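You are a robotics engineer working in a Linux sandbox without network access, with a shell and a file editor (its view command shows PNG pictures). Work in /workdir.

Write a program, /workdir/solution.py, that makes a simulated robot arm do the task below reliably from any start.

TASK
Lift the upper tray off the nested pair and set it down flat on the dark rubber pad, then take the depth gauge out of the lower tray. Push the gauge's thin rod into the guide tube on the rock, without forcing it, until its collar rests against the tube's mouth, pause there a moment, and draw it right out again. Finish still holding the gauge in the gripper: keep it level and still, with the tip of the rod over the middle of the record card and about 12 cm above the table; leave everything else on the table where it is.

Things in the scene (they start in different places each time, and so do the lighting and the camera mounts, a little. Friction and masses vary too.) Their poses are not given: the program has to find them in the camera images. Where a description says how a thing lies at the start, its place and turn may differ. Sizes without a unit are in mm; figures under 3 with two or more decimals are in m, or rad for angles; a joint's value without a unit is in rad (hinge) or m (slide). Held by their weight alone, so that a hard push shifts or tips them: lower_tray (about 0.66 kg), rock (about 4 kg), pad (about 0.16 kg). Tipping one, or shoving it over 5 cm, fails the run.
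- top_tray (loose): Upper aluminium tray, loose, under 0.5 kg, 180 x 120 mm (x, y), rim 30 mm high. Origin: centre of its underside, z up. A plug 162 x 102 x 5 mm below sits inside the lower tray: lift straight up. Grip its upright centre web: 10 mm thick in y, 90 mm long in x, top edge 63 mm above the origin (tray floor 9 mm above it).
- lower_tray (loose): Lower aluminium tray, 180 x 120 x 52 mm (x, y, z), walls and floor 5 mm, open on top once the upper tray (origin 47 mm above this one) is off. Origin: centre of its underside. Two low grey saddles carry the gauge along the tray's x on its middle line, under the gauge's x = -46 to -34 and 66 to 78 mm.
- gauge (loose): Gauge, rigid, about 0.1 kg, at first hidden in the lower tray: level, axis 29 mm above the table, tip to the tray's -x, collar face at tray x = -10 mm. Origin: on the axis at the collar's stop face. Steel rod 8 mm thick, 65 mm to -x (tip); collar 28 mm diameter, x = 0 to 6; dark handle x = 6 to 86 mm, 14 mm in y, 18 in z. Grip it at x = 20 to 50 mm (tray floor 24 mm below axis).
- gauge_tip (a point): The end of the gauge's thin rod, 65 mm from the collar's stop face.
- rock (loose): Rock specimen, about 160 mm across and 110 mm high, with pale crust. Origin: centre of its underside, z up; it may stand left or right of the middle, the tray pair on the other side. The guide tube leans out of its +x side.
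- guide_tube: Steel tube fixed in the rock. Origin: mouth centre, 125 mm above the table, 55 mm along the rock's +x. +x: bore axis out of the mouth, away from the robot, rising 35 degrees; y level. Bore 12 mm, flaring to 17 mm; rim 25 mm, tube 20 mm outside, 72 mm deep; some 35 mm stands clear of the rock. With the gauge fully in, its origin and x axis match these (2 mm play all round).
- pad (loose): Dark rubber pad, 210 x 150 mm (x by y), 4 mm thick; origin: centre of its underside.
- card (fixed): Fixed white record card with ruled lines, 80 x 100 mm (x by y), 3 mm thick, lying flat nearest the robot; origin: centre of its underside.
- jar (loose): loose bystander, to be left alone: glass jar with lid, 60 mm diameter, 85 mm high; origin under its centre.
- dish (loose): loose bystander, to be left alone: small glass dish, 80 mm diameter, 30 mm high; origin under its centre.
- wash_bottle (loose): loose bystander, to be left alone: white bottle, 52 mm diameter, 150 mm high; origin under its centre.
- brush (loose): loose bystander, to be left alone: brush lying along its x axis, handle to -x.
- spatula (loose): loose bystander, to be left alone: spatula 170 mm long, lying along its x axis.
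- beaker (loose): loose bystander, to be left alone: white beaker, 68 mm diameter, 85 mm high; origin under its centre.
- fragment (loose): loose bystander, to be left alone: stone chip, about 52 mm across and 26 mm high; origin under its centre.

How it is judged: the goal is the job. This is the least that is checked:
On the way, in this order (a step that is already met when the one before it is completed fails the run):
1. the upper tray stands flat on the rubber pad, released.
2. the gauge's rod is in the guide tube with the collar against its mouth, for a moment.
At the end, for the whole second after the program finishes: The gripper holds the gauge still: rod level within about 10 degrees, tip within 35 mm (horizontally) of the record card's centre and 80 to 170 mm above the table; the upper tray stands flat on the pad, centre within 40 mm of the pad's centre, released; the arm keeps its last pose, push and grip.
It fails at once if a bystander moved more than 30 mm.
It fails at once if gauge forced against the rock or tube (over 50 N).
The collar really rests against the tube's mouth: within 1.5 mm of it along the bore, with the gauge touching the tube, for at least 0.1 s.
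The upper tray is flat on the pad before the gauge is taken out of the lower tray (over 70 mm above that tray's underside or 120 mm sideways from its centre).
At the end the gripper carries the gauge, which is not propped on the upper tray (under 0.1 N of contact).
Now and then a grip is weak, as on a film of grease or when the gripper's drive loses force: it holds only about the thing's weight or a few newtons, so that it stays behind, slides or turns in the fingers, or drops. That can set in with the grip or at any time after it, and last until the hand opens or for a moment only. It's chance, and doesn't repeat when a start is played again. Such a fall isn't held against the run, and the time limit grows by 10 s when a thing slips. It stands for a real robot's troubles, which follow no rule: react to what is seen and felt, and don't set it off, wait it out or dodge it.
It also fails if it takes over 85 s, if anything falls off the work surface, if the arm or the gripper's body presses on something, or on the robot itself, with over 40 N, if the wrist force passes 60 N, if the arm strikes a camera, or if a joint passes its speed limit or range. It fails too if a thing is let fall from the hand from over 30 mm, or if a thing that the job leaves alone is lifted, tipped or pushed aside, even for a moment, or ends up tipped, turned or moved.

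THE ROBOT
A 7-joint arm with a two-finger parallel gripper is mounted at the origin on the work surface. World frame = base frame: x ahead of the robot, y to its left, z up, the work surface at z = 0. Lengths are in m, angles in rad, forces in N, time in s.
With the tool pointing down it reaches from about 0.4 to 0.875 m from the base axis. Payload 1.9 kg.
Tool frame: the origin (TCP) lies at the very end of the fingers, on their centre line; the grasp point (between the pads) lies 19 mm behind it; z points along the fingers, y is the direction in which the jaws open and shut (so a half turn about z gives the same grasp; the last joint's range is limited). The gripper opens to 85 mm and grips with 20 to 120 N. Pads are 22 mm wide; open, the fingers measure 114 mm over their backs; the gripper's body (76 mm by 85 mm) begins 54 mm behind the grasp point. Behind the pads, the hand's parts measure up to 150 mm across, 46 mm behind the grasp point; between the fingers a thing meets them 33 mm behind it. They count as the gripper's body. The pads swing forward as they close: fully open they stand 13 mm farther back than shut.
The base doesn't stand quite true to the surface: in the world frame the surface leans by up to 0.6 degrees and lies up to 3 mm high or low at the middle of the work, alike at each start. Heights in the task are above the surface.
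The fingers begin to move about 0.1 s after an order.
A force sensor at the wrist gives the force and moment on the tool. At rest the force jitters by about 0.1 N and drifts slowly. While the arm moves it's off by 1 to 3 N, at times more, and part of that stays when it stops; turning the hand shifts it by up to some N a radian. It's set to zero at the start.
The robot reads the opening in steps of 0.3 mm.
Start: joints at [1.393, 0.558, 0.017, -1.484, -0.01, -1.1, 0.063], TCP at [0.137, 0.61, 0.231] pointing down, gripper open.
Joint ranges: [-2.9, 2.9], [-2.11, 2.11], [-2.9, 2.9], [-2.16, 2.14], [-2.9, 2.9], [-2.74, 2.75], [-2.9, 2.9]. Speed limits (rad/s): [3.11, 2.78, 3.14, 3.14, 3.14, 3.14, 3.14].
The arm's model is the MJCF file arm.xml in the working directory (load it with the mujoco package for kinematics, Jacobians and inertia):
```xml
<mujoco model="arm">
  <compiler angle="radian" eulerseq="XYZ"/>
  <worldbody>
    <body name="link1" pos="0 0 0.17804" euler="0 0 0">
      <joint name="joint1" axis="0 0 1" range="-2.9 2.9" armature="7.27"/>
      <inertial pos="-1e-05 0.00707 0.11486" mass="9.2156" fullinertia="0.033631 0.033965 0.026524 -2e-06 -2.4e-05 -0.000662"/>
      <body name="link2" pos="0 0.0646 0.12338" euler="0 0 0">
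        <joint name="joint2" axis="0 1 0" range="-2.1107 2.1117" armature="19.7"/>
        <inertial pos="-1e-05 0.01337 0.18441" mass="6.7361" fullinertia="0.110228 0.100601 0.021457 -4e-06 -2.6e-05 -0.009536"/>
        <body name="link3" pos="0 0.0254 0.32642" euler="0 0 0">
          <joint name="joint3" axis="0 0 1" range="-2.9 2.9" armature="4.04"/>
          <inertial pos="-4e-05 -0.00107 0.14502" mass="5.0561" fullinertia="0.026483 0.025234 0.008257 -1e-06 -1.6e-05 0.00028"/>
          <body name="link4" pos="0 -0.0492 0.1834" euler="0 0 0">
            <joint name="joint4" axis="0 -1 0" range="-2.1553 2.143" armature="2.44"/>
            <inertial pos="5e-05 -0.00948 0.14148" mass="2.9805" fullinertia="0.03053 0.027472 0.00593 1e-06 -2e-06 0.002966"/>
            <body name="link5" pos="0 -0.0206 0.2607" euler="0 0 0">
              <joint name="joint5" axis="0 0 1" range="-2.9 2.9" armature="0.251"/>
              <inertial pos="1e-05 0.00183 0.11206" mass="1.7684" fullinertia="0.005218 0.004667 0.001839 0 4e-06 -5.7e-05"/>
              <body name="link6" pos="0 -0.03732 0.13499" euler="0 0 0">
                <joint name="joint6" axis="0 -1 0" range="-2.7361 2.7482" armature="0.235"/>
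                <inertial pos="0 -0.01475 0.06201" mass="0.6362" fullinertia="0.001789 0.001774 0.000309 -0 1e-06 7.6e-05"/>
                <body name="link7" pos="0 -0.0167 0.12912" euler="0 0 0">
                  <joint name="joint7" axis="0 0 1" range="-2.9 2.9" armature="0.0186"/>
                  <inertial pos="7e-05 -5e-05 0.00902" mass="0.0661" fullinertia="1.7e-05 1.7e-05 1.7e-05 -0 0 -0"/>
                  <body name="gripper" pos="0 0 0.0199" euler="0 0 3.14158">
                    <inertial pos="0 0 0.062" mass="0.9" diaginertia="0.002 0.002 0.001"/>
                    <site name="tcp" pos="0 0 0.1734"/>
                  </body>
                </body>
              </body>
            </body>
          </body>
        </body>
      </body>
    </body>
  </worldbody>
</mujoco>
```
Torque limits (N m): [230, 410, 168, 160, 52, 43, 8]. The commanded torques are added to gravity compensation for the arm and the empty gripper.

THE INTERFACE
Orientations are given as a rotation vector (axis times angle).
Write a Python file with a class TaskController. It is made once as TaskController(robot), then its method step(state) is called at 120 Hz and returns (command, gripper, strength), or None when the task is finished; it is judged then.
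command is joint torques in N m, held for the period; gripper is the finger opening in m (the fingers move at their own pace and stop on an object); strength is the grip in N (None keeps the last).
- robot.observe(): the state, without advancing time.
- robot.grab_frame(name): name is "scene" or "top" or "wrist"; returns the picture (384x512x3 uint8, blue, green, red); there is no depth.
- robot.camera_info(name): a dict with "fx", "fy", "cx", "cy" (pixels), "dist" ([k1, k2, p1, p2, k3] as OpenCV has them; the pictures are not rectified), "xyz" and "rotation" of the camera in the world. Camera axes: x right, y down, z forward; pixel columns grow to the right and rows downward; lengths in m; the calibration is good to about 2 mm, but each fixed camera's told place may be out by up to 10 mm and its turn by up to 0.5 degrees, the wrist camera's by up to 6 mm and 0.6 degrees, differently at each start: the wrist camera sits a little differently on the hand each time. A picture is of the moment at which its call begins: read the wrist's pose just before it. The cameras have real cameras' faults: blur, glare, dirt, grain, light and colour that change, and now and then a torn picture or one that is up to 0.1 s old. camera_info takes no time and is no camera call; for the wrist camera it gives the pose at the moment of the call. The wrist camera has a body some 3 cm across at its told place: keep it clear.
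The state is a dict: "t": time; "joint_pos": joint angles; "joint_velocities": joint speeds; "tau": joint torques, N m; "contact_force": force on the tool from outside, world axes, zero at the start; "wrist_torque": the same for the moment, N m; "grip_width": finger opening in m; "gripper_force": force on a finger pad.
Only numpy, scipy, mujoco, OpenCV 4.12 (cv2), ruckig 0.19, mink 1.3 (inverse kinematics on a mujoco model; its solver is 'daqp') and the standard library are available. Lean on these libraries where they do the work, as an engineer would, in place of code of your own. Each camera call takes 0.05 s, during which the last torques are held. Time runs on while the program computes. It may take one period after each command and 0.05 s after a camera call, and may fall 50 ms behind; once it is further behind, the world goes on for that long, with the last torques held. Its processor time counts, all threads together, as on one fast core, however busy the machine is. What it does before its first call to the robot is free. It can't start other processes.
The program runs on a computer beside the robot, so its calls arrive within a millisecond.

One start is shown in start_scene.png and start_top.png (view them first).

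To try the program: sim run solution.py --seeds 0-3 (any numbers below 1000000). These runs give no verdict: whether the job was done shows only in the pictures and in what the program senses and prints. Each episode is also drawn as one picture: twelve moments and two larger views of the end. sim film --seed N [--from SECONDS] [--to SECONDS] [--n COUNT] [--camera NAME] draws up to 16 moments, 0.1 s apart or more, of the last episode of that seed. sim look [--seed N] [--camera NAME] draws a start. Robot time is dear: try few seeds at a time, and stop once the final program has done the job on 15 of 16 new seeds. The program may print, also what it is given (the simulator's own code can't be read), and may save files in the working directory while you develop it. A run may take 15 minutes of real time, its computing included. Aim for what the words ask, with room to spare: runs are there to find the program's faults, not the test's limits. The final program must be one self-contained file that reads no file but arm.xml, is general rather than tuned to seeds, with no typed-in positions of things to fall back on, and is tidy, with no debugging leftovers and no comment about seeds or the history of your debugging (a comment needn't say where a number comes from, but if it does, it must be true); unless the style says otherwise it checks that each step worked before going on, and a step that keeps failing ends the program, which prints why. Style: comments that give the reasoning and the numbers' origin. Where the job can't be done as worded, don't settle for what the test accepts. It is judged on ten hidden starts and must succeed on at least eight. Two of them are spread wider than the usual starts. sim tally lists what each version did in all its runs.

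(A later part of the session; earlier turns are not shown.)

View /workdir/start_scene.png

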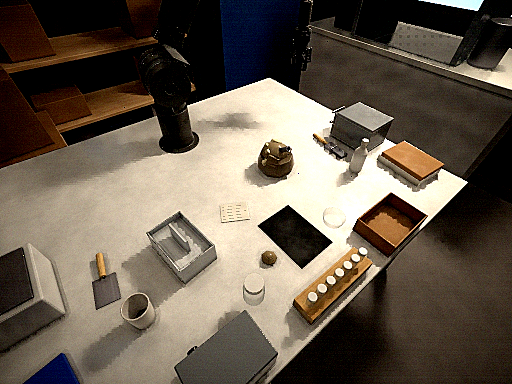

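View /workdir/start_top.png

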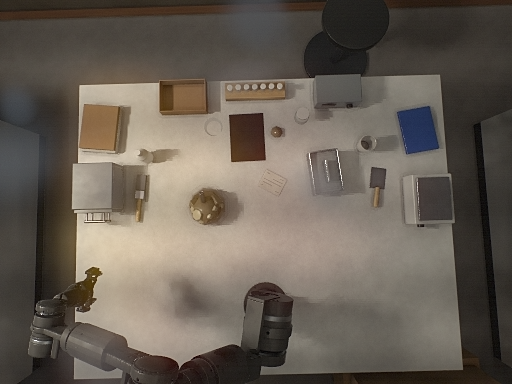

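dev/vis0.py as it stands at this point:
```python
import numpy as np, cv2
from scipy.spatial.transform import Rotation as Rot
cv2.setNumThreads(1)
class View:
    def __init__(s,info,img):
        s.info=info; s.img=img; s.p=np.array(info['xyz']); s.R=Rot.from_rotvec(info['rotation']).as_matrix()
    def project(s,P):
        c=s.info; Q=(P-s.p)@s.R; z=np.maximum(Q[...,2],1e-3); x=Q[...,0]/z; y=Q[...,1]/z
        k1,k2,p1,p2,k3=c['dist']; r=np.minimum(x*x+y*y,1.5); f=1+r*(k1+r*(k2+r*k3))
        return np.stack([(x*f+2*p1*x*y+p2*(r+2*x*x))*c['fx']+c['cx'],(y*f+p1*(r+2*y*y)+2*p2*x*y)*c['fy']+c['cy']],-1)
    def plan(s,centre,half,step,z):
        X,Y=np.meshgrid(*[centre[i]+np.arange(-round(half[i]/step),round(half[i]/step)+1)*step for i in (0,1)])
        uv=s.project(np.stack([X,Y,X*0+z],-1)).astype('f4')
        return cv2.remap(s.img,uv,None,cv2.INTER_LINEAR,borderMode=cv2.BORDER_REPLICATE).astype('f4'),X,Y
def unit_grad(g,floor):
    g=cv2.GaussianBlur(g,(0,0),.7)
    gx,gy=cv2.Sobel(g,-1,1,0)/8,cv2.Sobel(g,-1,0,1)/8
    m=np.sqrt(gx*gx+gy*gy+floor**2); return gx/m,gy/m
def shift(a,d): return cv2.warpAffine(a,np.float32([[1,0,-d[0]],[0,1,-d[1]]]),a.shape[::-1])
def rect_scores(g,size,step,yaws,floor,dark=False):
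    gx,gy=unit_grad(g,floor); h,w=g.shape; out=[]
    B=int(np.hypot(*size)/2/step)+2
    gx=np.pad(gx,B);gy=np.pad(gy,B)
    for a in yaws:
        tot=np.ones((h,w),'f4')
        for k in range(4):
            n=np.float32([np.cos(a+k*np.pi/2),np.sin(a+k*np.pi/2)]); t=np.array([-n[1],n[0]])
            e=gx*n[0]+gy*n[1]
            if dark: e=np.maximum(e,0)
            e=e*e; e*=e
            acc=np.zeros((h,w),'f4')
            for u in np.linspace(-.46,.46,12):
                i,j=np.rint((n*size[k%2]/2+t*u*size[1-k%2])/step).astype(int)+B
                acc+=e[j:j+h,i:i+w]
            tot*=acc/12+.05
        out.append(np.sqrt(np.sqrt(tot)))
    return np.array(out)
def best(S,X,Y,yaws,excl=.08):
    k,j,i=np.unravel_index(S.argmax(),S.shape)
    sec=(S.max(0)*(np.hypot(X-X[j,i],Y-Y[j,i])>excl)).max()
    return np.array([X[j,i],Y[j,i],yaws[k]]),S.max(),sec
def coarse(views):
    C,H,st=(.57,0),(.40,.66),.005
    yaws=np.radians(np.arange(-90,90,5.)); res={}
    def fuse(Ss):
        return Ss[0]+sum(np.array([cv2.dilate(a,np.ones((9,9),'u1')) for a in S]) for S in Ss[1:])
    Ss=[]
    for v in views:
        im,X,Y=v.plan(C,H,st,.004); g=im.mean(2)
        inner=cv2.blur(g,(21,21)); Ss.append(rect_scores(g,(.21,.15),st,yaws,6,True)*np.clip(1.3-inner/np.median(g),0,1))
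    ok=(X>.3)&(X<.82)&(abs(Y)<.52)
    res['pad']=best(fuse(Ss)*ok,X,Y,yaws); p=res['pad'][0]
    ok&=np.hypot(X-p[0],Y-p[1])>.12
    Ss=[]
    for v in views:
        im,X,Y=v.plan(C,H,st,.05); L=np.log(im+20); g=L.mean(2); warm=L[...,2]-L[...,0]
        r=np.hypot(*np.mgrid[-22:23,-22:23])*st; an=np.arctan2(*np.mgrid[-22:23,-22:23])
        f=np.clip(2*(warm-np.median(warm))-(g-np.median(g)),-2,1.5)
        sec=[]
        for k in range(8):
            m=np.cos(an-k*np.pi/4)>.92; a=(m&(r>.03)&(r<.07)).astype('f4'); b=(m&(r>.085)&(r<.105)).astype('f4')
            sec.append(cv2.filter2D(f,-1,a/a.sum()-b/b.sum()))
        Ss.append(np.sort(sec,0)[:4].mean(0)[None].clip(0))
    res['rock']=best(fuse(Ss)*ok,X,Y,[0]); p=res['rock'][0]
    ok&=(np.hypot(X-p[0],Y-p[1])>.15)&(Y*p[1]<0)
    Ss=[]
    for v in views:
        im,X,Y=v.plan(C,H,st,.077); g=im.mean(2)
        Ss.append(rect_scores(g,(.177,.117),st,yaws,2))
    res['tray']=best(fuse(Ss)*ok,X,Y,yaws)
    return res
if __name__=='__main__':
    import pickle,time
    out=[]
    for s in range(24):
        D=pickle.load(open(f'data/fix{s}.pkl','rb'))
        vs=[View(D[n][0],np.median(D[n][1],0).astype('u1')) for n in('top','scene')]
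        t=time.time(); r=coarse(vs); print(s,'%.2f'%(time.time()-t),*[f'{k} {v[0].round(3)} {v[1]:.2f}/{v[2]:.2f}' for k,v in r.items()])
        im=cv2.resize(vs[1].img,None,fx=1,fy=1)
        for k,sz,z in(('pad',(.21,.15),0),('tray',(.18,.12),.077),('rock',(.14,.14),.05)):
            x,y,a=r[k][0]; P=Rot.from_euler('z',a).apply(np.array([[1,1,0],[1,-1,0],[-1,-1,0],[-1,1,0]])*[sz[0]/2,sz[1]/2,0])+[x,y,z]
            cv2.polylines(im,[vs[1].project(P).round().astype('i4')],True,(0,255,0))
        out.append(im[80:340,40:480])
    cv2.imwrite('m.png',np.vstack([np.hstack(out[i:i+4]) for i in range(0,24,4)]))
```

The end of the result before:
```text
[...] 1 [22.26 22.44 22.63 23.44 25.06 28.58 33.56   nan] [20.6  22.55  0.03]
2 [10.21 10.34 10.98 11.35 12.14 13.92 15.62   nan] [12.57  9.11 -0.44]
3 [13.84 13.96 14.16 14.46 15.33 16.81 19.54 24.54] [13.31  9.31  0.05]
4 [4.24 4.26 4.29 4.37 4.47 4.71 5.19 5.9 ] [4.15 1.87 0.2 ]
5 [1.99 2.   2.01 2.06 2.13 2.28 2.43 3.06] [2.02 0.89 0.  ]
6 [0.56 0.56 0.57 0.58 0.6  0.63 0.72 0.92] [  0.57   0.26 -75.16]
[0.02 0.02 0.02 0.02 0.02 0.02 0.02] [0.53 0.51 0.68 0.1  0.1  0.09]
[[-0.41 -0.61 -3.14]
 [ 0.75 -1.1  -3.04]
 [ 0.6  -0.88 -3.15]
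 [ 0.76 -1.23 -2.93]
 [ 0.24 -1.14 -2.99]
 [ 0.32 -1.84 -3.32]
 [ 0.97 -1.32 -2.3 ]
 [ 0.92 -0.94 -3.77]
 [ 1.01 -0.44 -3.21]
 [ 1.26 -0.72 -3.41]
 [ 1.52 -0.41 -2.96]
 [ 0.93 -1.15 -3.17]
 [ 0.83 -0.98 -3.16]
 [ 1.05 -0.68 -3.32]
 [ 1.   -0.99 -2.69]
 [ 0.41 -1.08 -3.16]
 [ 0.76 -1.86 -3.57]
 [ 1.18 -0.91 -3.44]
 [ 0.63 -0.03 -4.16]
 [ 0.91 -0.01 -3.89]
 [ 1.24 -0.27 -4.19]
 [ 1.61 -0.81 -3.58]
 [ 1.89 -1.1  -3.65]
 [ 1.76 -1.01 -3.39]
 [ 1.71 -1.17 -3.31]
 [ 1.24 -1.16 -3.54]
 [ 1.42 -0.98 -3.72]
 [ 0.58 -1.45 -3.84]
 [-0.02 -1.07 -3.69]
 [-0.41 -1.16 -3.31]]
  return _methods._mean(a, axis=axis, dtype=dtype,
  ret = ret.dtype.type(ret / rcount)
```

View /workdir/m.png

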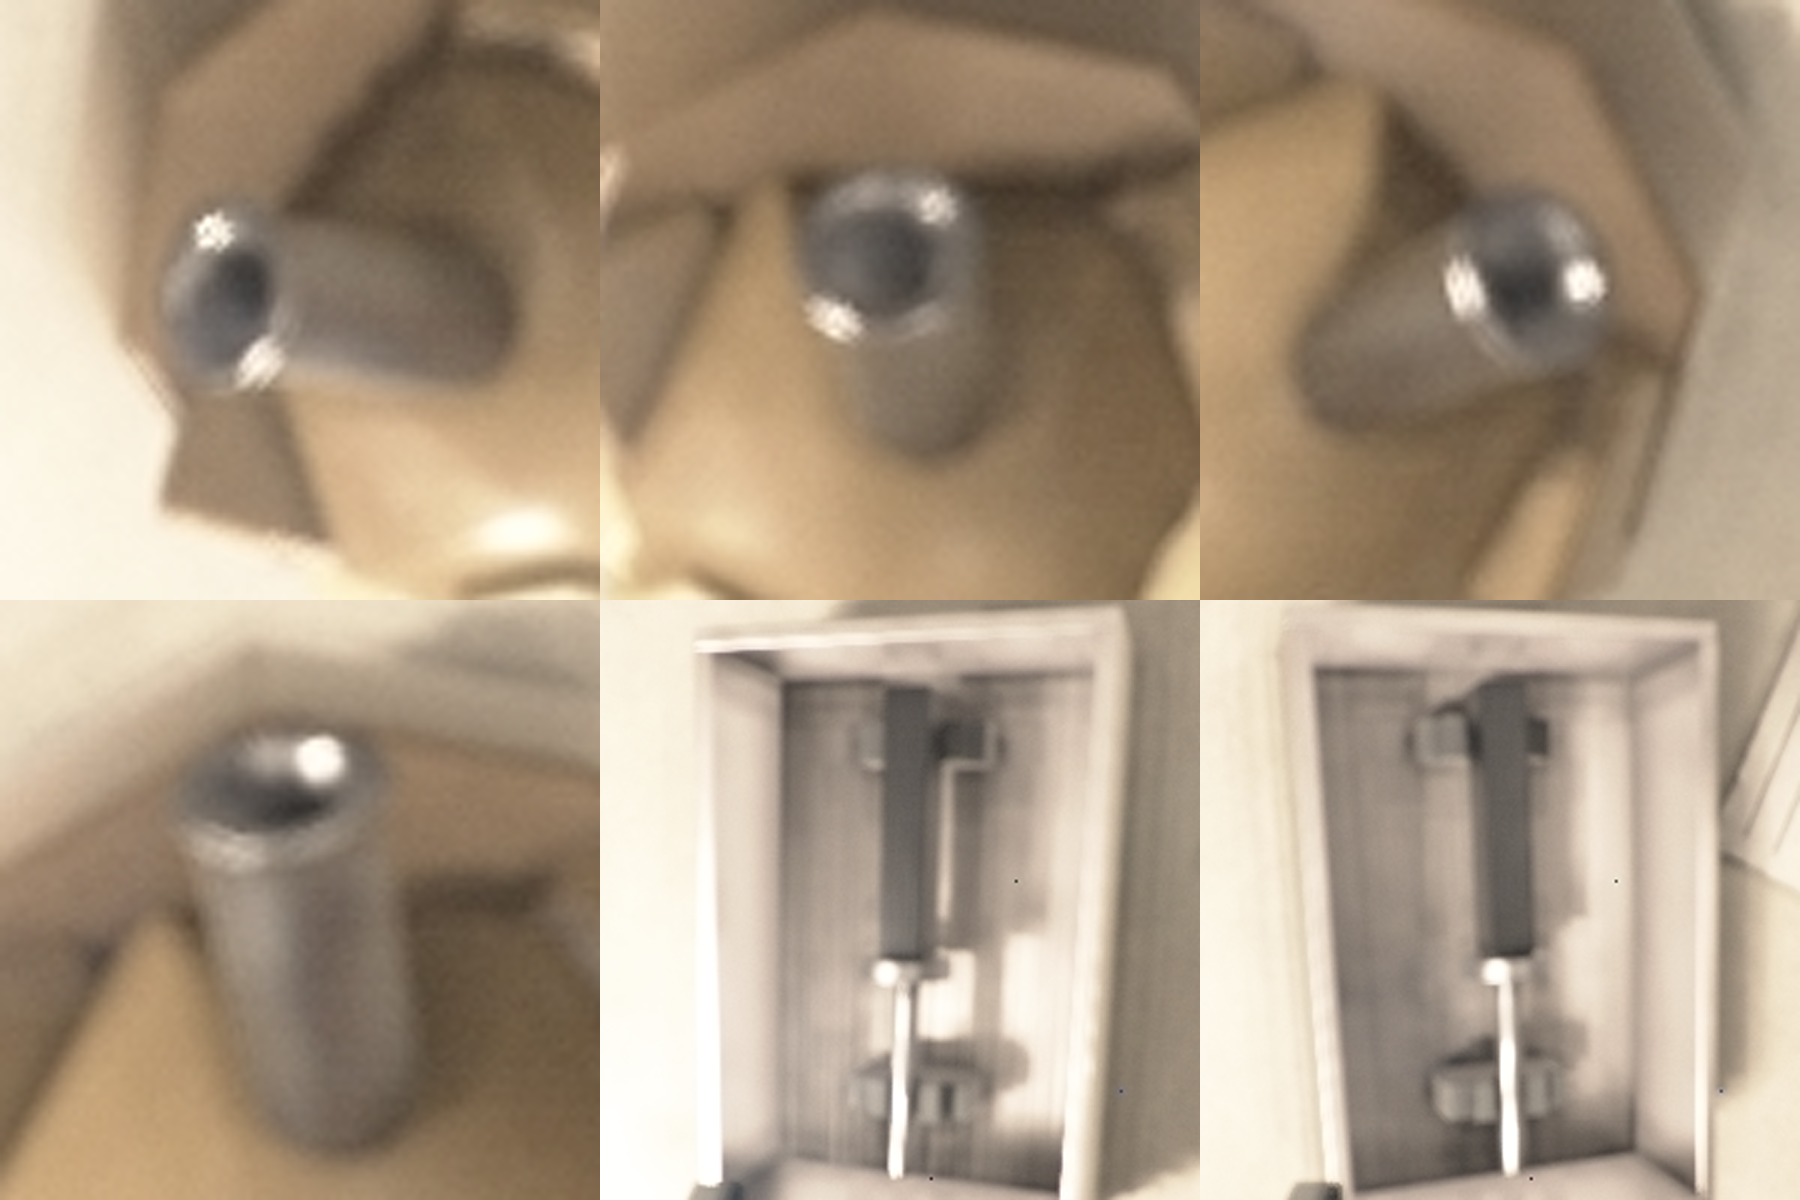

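```bash
cd /workdir; cat > dev/a_vision.py <<'E'
"""Un-nest the trays, sound the guide tube with the depth gauge, and show the gauge over the card.

The fixed cameras only say roughly where things are. The wrist camera is calibrated on the rubber
pad and then measures each thing by matching its known edges in two or three pictures. Contacts are
made by giving way to the wrist force. Every step is checked, and a thing that slips is found and
gripped again.

Conventions: metres, radians, newtons. A "pose" is (x, y, z, yaw, pitch, roll); a "frame" is a 4 x 4
matrix. The "hand" frame is the tool frame turned over, so that its z is up when the fingers point
down; its +x is the camera's side. Sizes of things come from the task unless a comment says otherwise.
"""
import cv2
import mink
import mujoco
import numpy as np
from scipy.interpolate import CubicSpline
from scipy.optimize import least_squares
from scipy.spatial.transform import Rotation

cv2.setNumThreads(1)  # the time of all threads is charged, so more of them gain nothing

PAD_SIZE, PAD_TOP = (0.210, 0.150), 0.004
TRAY_NESTED, TRAY_PLUG, TRAY_RIM, WEB_TOP = 0.047, 0.005, 0.030, 0.063
GAUGE_IN_TRAY = (-0.010, 0.0, 0.029)
ROD_LENGTH, HANDLE_START, HANDLE_END, COLLAR_RADIUS = 0.065, 0.006, 0.086, 0.014
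MOUTH_HEIGHT, MOUTH_OUT, BORE_PITCH = 0.125, 0.055, np.radians(-35)


class Failure(Exception):
    """A step cannot be done; the text says why."""


# ---------------------------------------------------------------- geometry

def frame(x=0.0, y=0.0, z=0.0, yaw=0.0, pitch=0.0, roll=0.0):
    result = np.eye(4)
    result[:3, :3] = Rotation.from_euler("ZYX", [yaw, pitch, roll]).as_matrix()
    result[:3, 3] = x, y, z
    return result


def pose_of(f):
    return np.r_[f[:3, 3], Rotation.from_matrix(f[:3, :3]).as_euler("ZYX")]


def at_height(f, z):
    return frame(z=z - f[2, 3]) @ f


def wrap(angle, period=2 * np.pi):
    return (angle + period / 2) % period - period / 2


def beyond(vector, threshold):
    """The part of a vector whose length exceeds the threshold."""
    length = np.linalg.norm(vector)
    return vector * max(0.0, 1 - threshold / max(length, 1e-9))


def capped(vector, limit):
    return vector - beyond(vector, limit)


# ---------------------------------------------------------------- pictures

class View:
    """A rectified picture together with the camera frame it was taken from."""

    def __init__(self, info, image, open_fingers=False):
        self.focal = np.array([info["fx"], info["fy"]])
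        self.centre = np.array([info["cx"], info["cy"]])
        matrix = np.array([[info["fx"], 0, info["cx"]], [0, info["fy"], info["cy"]], [0, 0, 1]])
        maps = cv2.initUndistortRectifyMap(matrix, np.array(info["dist"]), None, matrix,
                                           image.shape[1::-1], cv2.CV_32FC1)
        self.image = cv2.remap(cv2.medianBlur(image, 3).astype("f4"), *maps, cv2.INTER_LINEAR,
                               borderMode=cv2.BORDER_REPLICATE)
        self.told = frame(*info["xyz"])
        self.told[:3, :3] = Rotation.from_rotvec(info["rotation"]).as_matrix()
        self.frame = self.told
        self.valid = np.zeros(image.shape[:2], "f4")
        self.valid[4:-4, 4:-4] = 1
        if open_fingers:  # where they show in wrist pictures, with 15 px for the mount's error
            self.valid[245:, :215] = self.valid[245:, 365:] = self.valid[355:] = 0
        blue, green, red = cv2.split(self.image)
        grey = (blue + green + red) / 3
        table = float(np.percentile(grey[::4, ::4], 70))
        # "warm" tells grey steel from brown rock whatever the shading and the colour of the light.
        self.channels = {
            "grey": cv2.GaussianBlur(grey / table, (0, 0), 0.8),
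            "warm": cv2.GaussianBlur(np.log((red + 0.1 * table) / (blue + 0.1 * table)), (0, 0), 1.2)}
        self.fields = {}

    def project(self, points, camera=None):
        camera = self.frame if camera is None else camera
        local = (points - camera[:3, 3]) @ camera[:3, :3]
        return local[..., :2] / np.maximum(local[..., 2:], 1e-3) * self.focal + self.centre

    def field(self, channel, blur):
        """Edge directions: two layers that tell dark from light, two (double angle) that do not.

        Strength saturates, so that a faint edge in the right place counts nearly as much as glare.
        """
        if (channel, blur) not in self.fields:
            if blur:
                result = cv2.GaussianBlur(self.field(channel, 0), (0, 0), blur) * (1 + blur / 4)
            else:
                gx, gy = (cv2.Sobel(self.channels[channel], -1, *d) / 8 for d in ((1, 0), (0, 1)))
                size = np.hypot(gx, gy) + 1e-6
                c, s, weight = gx / size, gy / size, self.valid * size / (size + 0.02)
                result = cv2.merge([c * weight, s * weight, (c * c - s * s) * weight, 2 * c * s * weight])
            self.fields[channel, blur] = result
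        return self.fields[channel, blur]


def sample(image, pixels):
    return cv2.remap(image, pixels.astype("f4"), None, cv2.INTER_LINEAR, borderMode=cv2.BORDER_REPLICATE)


# ---------------------------------------------------------------- rough survey (fixed cameras)

PLAN_STEP = 0.005  # about one pixel of the top camera
PLAN_YAWS = np.radians(np.arange(-90, 90, 5))


def rectangle_scores(grey, size, floor):
    """For each yaw and place of a plan view, how well all four sides of a rectangle show."""
    gx, gy = cv2.Sobel(grey, -1, 1, 0) / 8, cv2.Sobel(grey, -1, 0, 1) / 8
    strength = np.sqrt(gx * gx + gy * gy + floor ** 2)
    border = int(np.hypot(*size) / 2 / PLAN_STEP) + 2
    gx, gy = np.pad(gx / strength, border), np.pad(gy / strength, border)
    rows, columns = grey.shape
    scores = np.ones((len(PLAN_YAWS), rows, columns), "f4")
    for layer, yaw in zip(scores, PLAN_YAWS):
        for side in range(4):
            c, s = np.float32([np.cos(yaw + side * np.pi / 2), np.sin(yaw + side * np.pi / 2)])
            edge = np.square(np.square(gx * c + gy * s))
            along = np.linspace(-0.46, 0.46, 12)[:, None] * size[1 - side % 2]
            spots = np.rint((np.array([c, s]) * size[side % 2] / 2 + along * [-s, c]) / PLAN_STEP)
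            layer *= 0.05 + sum(edge[j:j + rows, i:i + columns] for i, j in spots.astype(int) + border) / 12
    return np.sqrt(np.sqrt(scores))


def rock_scores(grey, warm):
    """How much darker and browner a 160 mm disc is than its surroundings, on its worse half."""
    rockiness = 2 * (warm - np.median(warm)) - np.log(grey + 0.1)
    dy, dx = np.mgrid[-22:23, -22:23] * PLAN_STEP
    radius, bearing = np.hypot(dx, dy), np.arctan2(dy, dx)
    sectors = []
    for middle in np.arange(8) * np.pi / 4:
        inner, outer = (np.float32((abs(wrap(bearing - middle)) < np.pi / 8) & (radius > a) & (radius < b))
                        for a, b in ((0.03, 0.07), (0.085, 0.105)))
        sectors.append(cv2.filter2D(rockiness, -1, inner / inner.sum() - outer / outer.sum()))
    return np.sort(sectors, 0)[:4].mean(0).clip(0)[None]


def survey(top, scene):
    """Poses of the pad, the rock and the upper tray, good to about 2 cm."""
    x, y = np.meshgrid(np.arange(0.17, 0.97, PLAN_STEP), np.arange(-0.66, 0.66, PLAN_STEP))

    def plan(view, channel, z):
        return sample(view.channels[channel], view.project(np.dstack([x, y, np.full_like(x, z)])))

    def best(scorer, allowed, z):
        # The cameras can disagree by 2 cm, so the second one votes for its neighbourhood.
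        votes = np.array([cv2.dilate(layer, np.ones((9, 9), "u1")) for layer in scorer(scene)])
        total = (scorer(top) + votes) * allowed
        k, j, i = np.unravel_index(total.argmax(), total.shape)
        return np.array([x[j, i], y[j, i], z, PLAN_YAWS[k] if len(total) > 1 else 0, 0, 0])

    def pad_scores(view):
        grey = plan(view, "grey", PAD_TOP)
        return rectangle_scores(grey, PAD_SIZE, 0.03) * (1.2 - cv2.blur(grey, (21, 21)) / np.median(grey)).clip(0)

    free = (x > 0.3) & (np.hypot(x, y) < 0.85) & (abs(y) < 0.52)  # ahead of the arm and in its reach
    pad = best(pad_scores, free, 0)
    free &= np.hypot(x - pad[0], y - pad[1]) > 0.12
    rock = best(lambda v: rock_scores(plan(v, "grey", 0.05), plan(v, "warm", 0.05)), free, 0)
    free &= (np.hypot(x - rock[0], y - rock[1]) > 0.15) & (y * rock[1] < 0)  # trays are on the other side
    tray = best(lambda v: rectangle_scores(plan(v, "grey", TRAY_NESTED + TRAY_RIM), (0.177, 0.117), 0.01),
                free, TRAY_NESTED)
    return pad, rock, tray


# ---------------------------------------------------------------- edge models (wrist camera)

class Model:
    """Points on a thing's edges, with the direction of the edge at each.

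    A signed edge runs anticlockwise, seen from the camera, round its darker (or less warm) side.
    Edges are grouped in parts, and a match needs every part to show.
    """
    channel = "grey"

    def __init__(self):
        self.points, self.tangents = np.zeros((0, 3), "f4"), np.zeros((0, 3), "f4")
        self.signed, self.parts = np.zeros(0, bool), {}

    def line(self, part, start, end, count, signed):
        start, end = np.float32(start), np.float32(end)
        index = list(range(len(self.points), len(self.points) + count))
        share = (np.arange(count, dtype="f4")[:, None] + 1) / (count + 1)
        self.points = np.r_[self.points, start + share * (end - start)]
        self.tangents = np.r_[self.tangents, [(end - start) / np.linalg.norm(end - start)] * count]
        self.signed = np.r_[self.signed, [signed] * count]
        self.parts.setdefault(part, []).extend(index)
        return index

    def rectangle(self, parts, size, z, counts, signed):
        corners = [(a * size[0] / 2, b * size[1] / 2, z) for a, b in ((1, -1), (1, 1), (-1, 1), (-1, -1))]
        return [self.line(parts[k], corners[k], corners[(k + 1) % 4], counts[k % 2], signed) for k in range(4)]

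    def seen_from(self, eyes):
        """The edge points for each camera position (in the thing's own frame)."""
        points = np.repeat(self.points[None], len(eyes), 0)
        self.follow_outline(points, eyes)
        return points

    def follow_outline(self, points, eyes):
        """Move those points that depend on where the thing is seen from."""

    @staticmethod
    def follow_cylinder(points, eyes, right, left, radius):
        across = np.c_[eyes[:, 2], -eyes[:, 1]]
        across *= radius / np.linalg.norm(across, axis=1, keepdims=True)
        points[:, left, 1:], points[:, right, 1:] = across[:, None], -across[:, None]


class Pad(Model):
    def __init__(self):
        super().__init__()
        self.sides = self.rectangle("abcd", PAD_SIZE, PAD_TOP, (20, 26), True)

    def follow_outline(self, points, eyes):
        for k, side in enumerate(self.sides):  # a side that faces the camera is dark down to the table
            faces_camera = eyes[:, k % 2] * (1 if k < 2 else -1) > PAD_SIZE[k % 2] / 2
            points[:, side, 2] = np.where(faces_camera, 0, PAD_TOP)[:, None]


class Card(Model):
    def __init__(self):
        super().__init__()
        self.rectangle(["border"] * 4, (0.080, 0.100), 0.003, (5, 5), False)
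        for k in range(-2, 3):  # the pictures show five ruled lines, 13 mm apart
            self.line(k, (0.013 * k, -0.048, 0.003), (0.013 * k, 0.048, 0.003), 5, False)


class Tray(Model):
    def __init__(self):
        super().__init__()
        self.rectangle("abcd", (0.180, 0.120), TRAY_RIM, (4, 6), False)
        self.rectangle("abcd", (0.170, 0.110), TRAY_RIM, (4, 6), False)
        self.rectangle(["web"] * 4, (0.090, 0.010), WEB_TOP, (1, 6), False)


class Tube(Model):
    channel = "warm"

    def __init__(self):
        super().__init__()
        self.right = self.line("right", (-0.038, 0, 0), (-0.008, 0, 0), 10, True)
        self.left = self.line("left", (-0.008, 0, 0), (-0.038, 0, 0), 10, True)
        # From above, the lower half of the rim stands against the rock, the upper against the tube.
        corners = [(0, -0.0125 * np.cos(a), -0.0125 * np.sin(a)) for a in np.linspace(0, np.pi, 19)]
        for k in range(18):
            self.line(k // 6, corners[k], corners[k + 1], 1, True)

    def follow_outline(self, points, eyes):
        self.follow_cylinder(points, eyes, self.right, self.left, 0.010)


class Gauge(Model):
    """The gauge with its handle upright, or (width and height swapped) fallen on its side."""

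    def __init__(self, width, height):
        super().__init__()
        self.width, self.height = width, height
        y, z = width / 2, height / 2
        self.right = self.line("right", (HANDLE_START, -y, z), (HANDLE_END, -y, z), 10, True)
        self.left = self.line("left", (HANDLE_END, y, z), (HANDLE_START, y, z), 10, True)
        self.butt = self.line("ends", (HANDLE_END, -y, z), (HANDLE_END, y, z), 3, True)
        self.line("ends", (HANDLE_START, y, z), (HANDLE_START, -y, z), 3, True)
        self.rod_right = self.line("rod", (-ROD_LENGTH, 0, 0), (0, 0, 0), 6, False)
        self.rod_left = self.line("rod", (0, 0, 0), (-ROD_LENGTH, 0, 0), 6, False)

    def follow_outline(self, points, eyes):
        for edge, faces_camera in ((self.left, eyes[:, 1] > self.width / 2),
                                   (self.right, eyes[:, 1] < -self.width / 2),
                                   (self.butt, eyes[:, 0] > HANDLE_END)):
            points[:, edge, 2] = np.where(faces_camera, -0.5, 0.5)[:, None] * self.height
        self.follow_cylinder(points, eyes, self.rod_right, self.rod_left, 0.004)


PAD, CARD, TRAY, TUBE = Pad(), Card(), Tray(), Tube()
GAUGE, GAUGE_ON_SIDE = Gauge(0.014, 0.018), Gauge(0.018, 0.014)


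def match(model, views, poses, blur=0):
    """How well the model's edges show at each pose: near 0 on clutter, 1 at the very best."""
    turns = Rotation.from_euler("ZYX", poses[:, 3:]).as_matrix()
    agreement = 0
    for view in views:
        turn = np.float32(view.frame[:3, :3].T @ turns)
        shift = np.float32((poses[:, :3] - view.frame[:3, 3]) @ view.frame[:3, :3])
        points = model.seen_from(-np.einsum("nji,nj->ni", turn, shift))
        x, y, z = (turn @ points.transpose(0, 2, 1) + shift[:, :, None]).transpose(1, 0, 2)
        tx, ty, tz = (turn @ model.tangents.T).transpose(1, 0, 2)
        x, y = x / z, y / z
        nx, ny = y * tz - ty, tx - x * tz
        length = np.sqrt(nx * nx + ny * ny) + 1e-9
        nx, ny = nx / length, ny / length
        (fx, fy), (cx, cy) = view.focal.tolist(), view.centre.tolist()
        seen = cv2.remap(view.field(model.channel, blur), x * fx + cx, y * fy + cy, cv2.INTER_LINEAR)
        agreement = agreement + np.where(model.signed, seen[..., 0] * nx + seen[..., 1] * ny,
                                         seen[..., 2] * (nx * nx - ny * ny) + seen[..., 3] * 2 * nx * ny)
    parts = np.array([agreement[:, index].mean(1) for index in model.parts.values()]) / len(views)
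    return np.exp(np.log(np.maximum(parts + 0.15, 0.02)).mean(0)) - 0.15


def locate(model, views, guess, spread, count=3000):
    """The best pose within guess +- spread, and its score, by an annealed random search.

    Rivals are refined side by side on ever sharper edge fields, so that a near miss on a parallel
    edge cannot crowd out the true pose early.
    """
    random = np.random.default_rng(0)
    guess, spread = np.asarray(guess, float), np.asarray(spread, float)
    poses = guess + spread * random.uniform(-1, 1, (count, 6))
    poses[0] = guess
    scores = np.concatenate([match(model, views, poses[k:k + 2000], 4) for k in range(0, count, 2000)])
    pixel = np.linalg.norm(guess[:3] - views[0].frame[:3, 3]) / views[0].focal[0]
    size = np.linalg.norm(model.points, axis=1).max()
    stride = np.minimum(pixel * np.array([1, 1, 1.5, 1 / size, 2 / size, 2 / size]), spread / 3)
    for blur, rivals, children, steps in ((4, 60, 16, (4, 3)), (2, 24, 24, (3, 2, 1.5)),
                                          (0, 8, 40, (1.5, 1, 0.7)), (0, 2, 80, (1, 0.5, 0.3, 0.2, 0.1))):
        poses = poses[np.argsort(-scores)[:rivals]]
        for step in steps:
            noise = random.normal(size=(rivals, children, 6)) * stride * step
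            noise[:, 0] = 0
            trials = np.clip(poses[:, None] + noise, guess - spread, guess + spread)
            results = match(model, views, trials.reshape(-1, 6), blur).reshape(rivals, children)
            poses, scores = trials[np.arange(rivals), results.argmax(1)], results.max(1)
    return poses[scores.argmax()], scores.max()


def edge_profiles(model, view, thing, reach):
    """Edge points, their pixels and outward normals, and the grey slope across each (+- reach px)."""
    points = model.seen_from((np.linalg.inv(thing) @ view.frame)[None, :3, 3])[0]
    pixels, ahead = (view.project(p @ thing[:3, :3].T + thing[:3, 3])
                     for p in (points, points + 0.001 * model.tangents))
    normals = (ahead - pixels)[:, ::-1] * [-1, 1]
    normals /= np.linalg.norm(normals, axis=1, keepdims=True)
    across = pixels[:, None] + np.arange(-reach - 1, reach + 2)[:, None] * normals[:, None]
    grey = sample(view.channels["grey"], across)
    slopes = (grey[:, 2:] - grey[:, :-2]) / 2 * sample(view.valid, across).min(1, keepdims=True)
    return points, pixels, normals, slopes


def peak_offsets(slopes):
    """Where each profile is steepest, in pixels from its middle."""
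    index = np.arange(slopes.shape[1])
    weight = (slopes - 0.5 * slopes.max(1, keepdims=True)).clip(0) * (abs(index - slopes.argmax(1)[:, None]) < 5)
    return weight @ index / (weight.sum(1) + 1e-9) - index.mean()


def calibrate(views, pad):
    """Find the wrist camera's mounting error by making the pad's outline agree in all the views.

    Returns the correction to the told camera frame, the pad's pose and the median misfit in pixels.
    """
    # Unknowns: the correction, the pad's pose, and how many pixels blur eats from a dark outline.
    # Their expected sizes follow the stated errors of the mount and of the table.
    start = np.r_[np.zeros(6), pad, 0]
    sigma = np.r_[[0.004] * 3, [0.007] * 3, 0.03, 0.03, 0.004, 0.1, 0.007, 0.007, 1]
    unknowns = start

    def misfits(values):
        mount, thing = frame(*values[:6]), frame(*values[6:12])
        return np.concatenate([
            ((view.project(points @ thing[:3, :3].T + thing[:3, 3], view.told @ mount) - found) * normals).sum(1)
            - values[12] for view, points, found, normals in edges])

    for reach in (18, 8, 6):
        edges = []
        for view in views:
            view.frame = view.told @ frame(*unknowns[:6])
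            points, pixels, normals, slopes = edge_profiles(PAD, view, frame(*unknowns[6:12]), reach)
            found, clear = pixels + peak_offsets(slopes)[:, None] * normals, slopes.max(1) > 0.03
            edges.append((view, points[clear], found[clear], normals[clear]))
        unknowns = least_squares(lambda v: np.r_[misfits(v), (v - start) / sigma], unknowns, x_scale=sigma,
                                 loss="soft_l1", f_scale=reach / 12, max_nfev=12).x
    for view in views:
        view.frame = view.told @ frame(*unknowns[:6])
    left_over = abs(misfits(unknowns))
    return frame(*unknowns[:6]), unknowns[6:12], np.median(left_over) if len(left_over) > 150 else np.inf
E
cat > dev/draw.py <<'E'
import numpy as np,cv2
from scipy.spatial.transform import Rotation
def draw(model,v,pose,size=400):
    T=np.eye(4);T[:3,:3]=Rotation.from_euler('ZYX',pose[3:]).as_matrix();T[:3,3]=pose[:3]
    P=model.seen_from((np.linalg.inv(T)@v.frame)[None,:3,3])[0]; uv=v.project(P@T[:3,:3].T+T[:3,3])
    c=(uv.max(0)+uv.min(0))/2; h=np.ptp(uv,axis=0).max()*.55+18; k=size/2/h
    im=cv2.warpAffine(v.image,np.array([[k,0,size/2-k*c[0]],[0,k,size/2-k*c[1]]]),(size,size),flags=cv2.INTER_CUBIC).clip(0,255).astype('u1')
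    for p in (uv-c)*k+size/2: cv2.circle(im,tuple(int(round(a)) for a in p),1,(0,255,0),-1)
    return im
def sheet(o,n=5,f='m.png'):
    o=list(o)
    while len(o)%n:o.append(o[0]*0)
    cv2.imwrite(f,np.vstack([np.hstack(o[i:i+n]) for i in range(0,len(o),n)]))
E
cat > dev/t1.py <<'E'
from a_vision import *; from draw import *
import pickle,time,vis0
np.set_printoptions(linewidth=200,suppress=True,precision=4)
for s in range(24):
    D=pickle.load(open(f'data/fix{s}.pkl','rb')); A=[(D[n][0],np.median(D[n][1],0).astype('u1')) for n in('top','scene')]
    r=survey(*[View(*a) for a in A]); o=vis0.coarse([vis0.View(*a) for a in A])
    print(s,[round(float(np.linalg.norm(a[:2]-o[k][0][:2]))*1e3) for a,k in zip(r,('pad','rock','tray'))],end=' ')
    if s==0: pad,rock,tray=r
L,V=pickle.load(open('data/p2_687180.pkl','rb')); V=[View(v[1],v[2],True) for v in V[1::2]]
o=[]
def go(m,vs,g,sp,n=3000):
    t=time.time(); p,s=locate(m,vs,g,sp,n); print(type(m).__name__,p,s,round(time.time()-t,2)); o.extend(draw(m,v,p) for v in vs); return p
pad=go(PAD,V[1:2],pad,[.03,.03,0,.15,0,0],500)
t=time.time();mount,pad,e=calibrate(V[:3],pad); print(pose_of(mount),pad,e,time.time()-t)
for v in V: v.frame=v.told@mount
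c=go(CARD,V[:1],[.48,0,0,0,0,0],[.13,.22,0,np.pi/2,0,0],40000)
go(CARD,V[13:15],c,[.01,.01,.005,.1,0,0])
go(TUBE,V[3:7],[rock[0]+.05,rock[1],.125,0,BORE_PITCH,0],[.04,.05,.006,.7,0,0],10000)
tray=go(TRAY,V[7:9],tray,[.03,.03,.006,.15,0,0])
go(TRAY,V[7:9],tray+[.05,-.03,-.01,.2,.1,0],[.1,.1,.03,.6,.4,.4],60000)
go(TRAY,V[12:13],pad+[0,0,.009,0,0,0],[.03,.03,.01,.15,.1,.1])
g=pose_of(frame(*tray)@frame(-.01,0,-.018));print(g)
go(GAUGE,V[13:15],g,[.03,.03,.008,.3,0,0])
go(GAUGE,V[13:15],g+.01,[.15,.15,.02,3.14,.1,0],100000)
sheet(o)
E
python dev/t1.py
```

View /workdir/m.png

```text
0 [0, 5, 7] 1 [0, 0, 0] 2 [0, 0, 5] 3 [0, 18, 0] 4 [0, 5, 7] 5 [0, 5, 0] 6 [0, 0, 10] 7 [0, 7, 0] 8 [0, 15, 0] 9 [0, 5, 10] 10 [0, 14, 11] 11 [0, 0, 0] 12 [0, 5, 5] 13 [0, 0, 20] 14 [0, 7, 7] 15 [0, 0, 0] 16 [0, 7, 11] 17 [0, 20, 11] 18 [0, 5, 0] 19 [0, 35, 16] 20 [0, 21, 10] 21 [0, 5, 0] 22 [0, 0, 0] 23 [0, 5, 0] Pad [0.6565 0.0888 0.     0.0189 0.     0.    ] 0.79461217 0.04
[-0.0044 -0.0024 -0.0084  0.0056  0.0118 -0.0014] [0.6579 0.0916 0.0019 0.0151 0.0044 0.0081] 0.13552038296173785 0.03745102882385254
Card [0.4397 0.1483 0.     0.6881 0.     0.    ] 0.32427853 0.15
Card [0.4419 0.1445 0.0007 0.6595 0.     0.    ] 0.45013383 0.08
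Tube [ 0.6754 -0.2276  0.1267  0.1807 -0.6109  0.    ] 0.56061256 0.2
Tray [ 0.4509  0.2918  0.0441 -0.4634  0.      0.    ] 0.5875325 0.08
Tray [ 0.4508  0.29    0.0481 -0.4653 -0.0839 -0.041 ] 0.64587235 0.35
Tray [ 0.6678  0.0931  0.0185  0.003   0.077  -0.0246] 0.76228905 0.04
[ 0.4419  0.2963  0.0261 -0.4634  0.      0.    ]
Gauge [ 0.4399  0.2977  0.0309 -0.4603  0.      0.    ] 0.6181264 0.04
Gauge [ 0.4399  0.298   0.0298 -0.4684 -0.0219  0.01  ] 0.61709726 0.59
```

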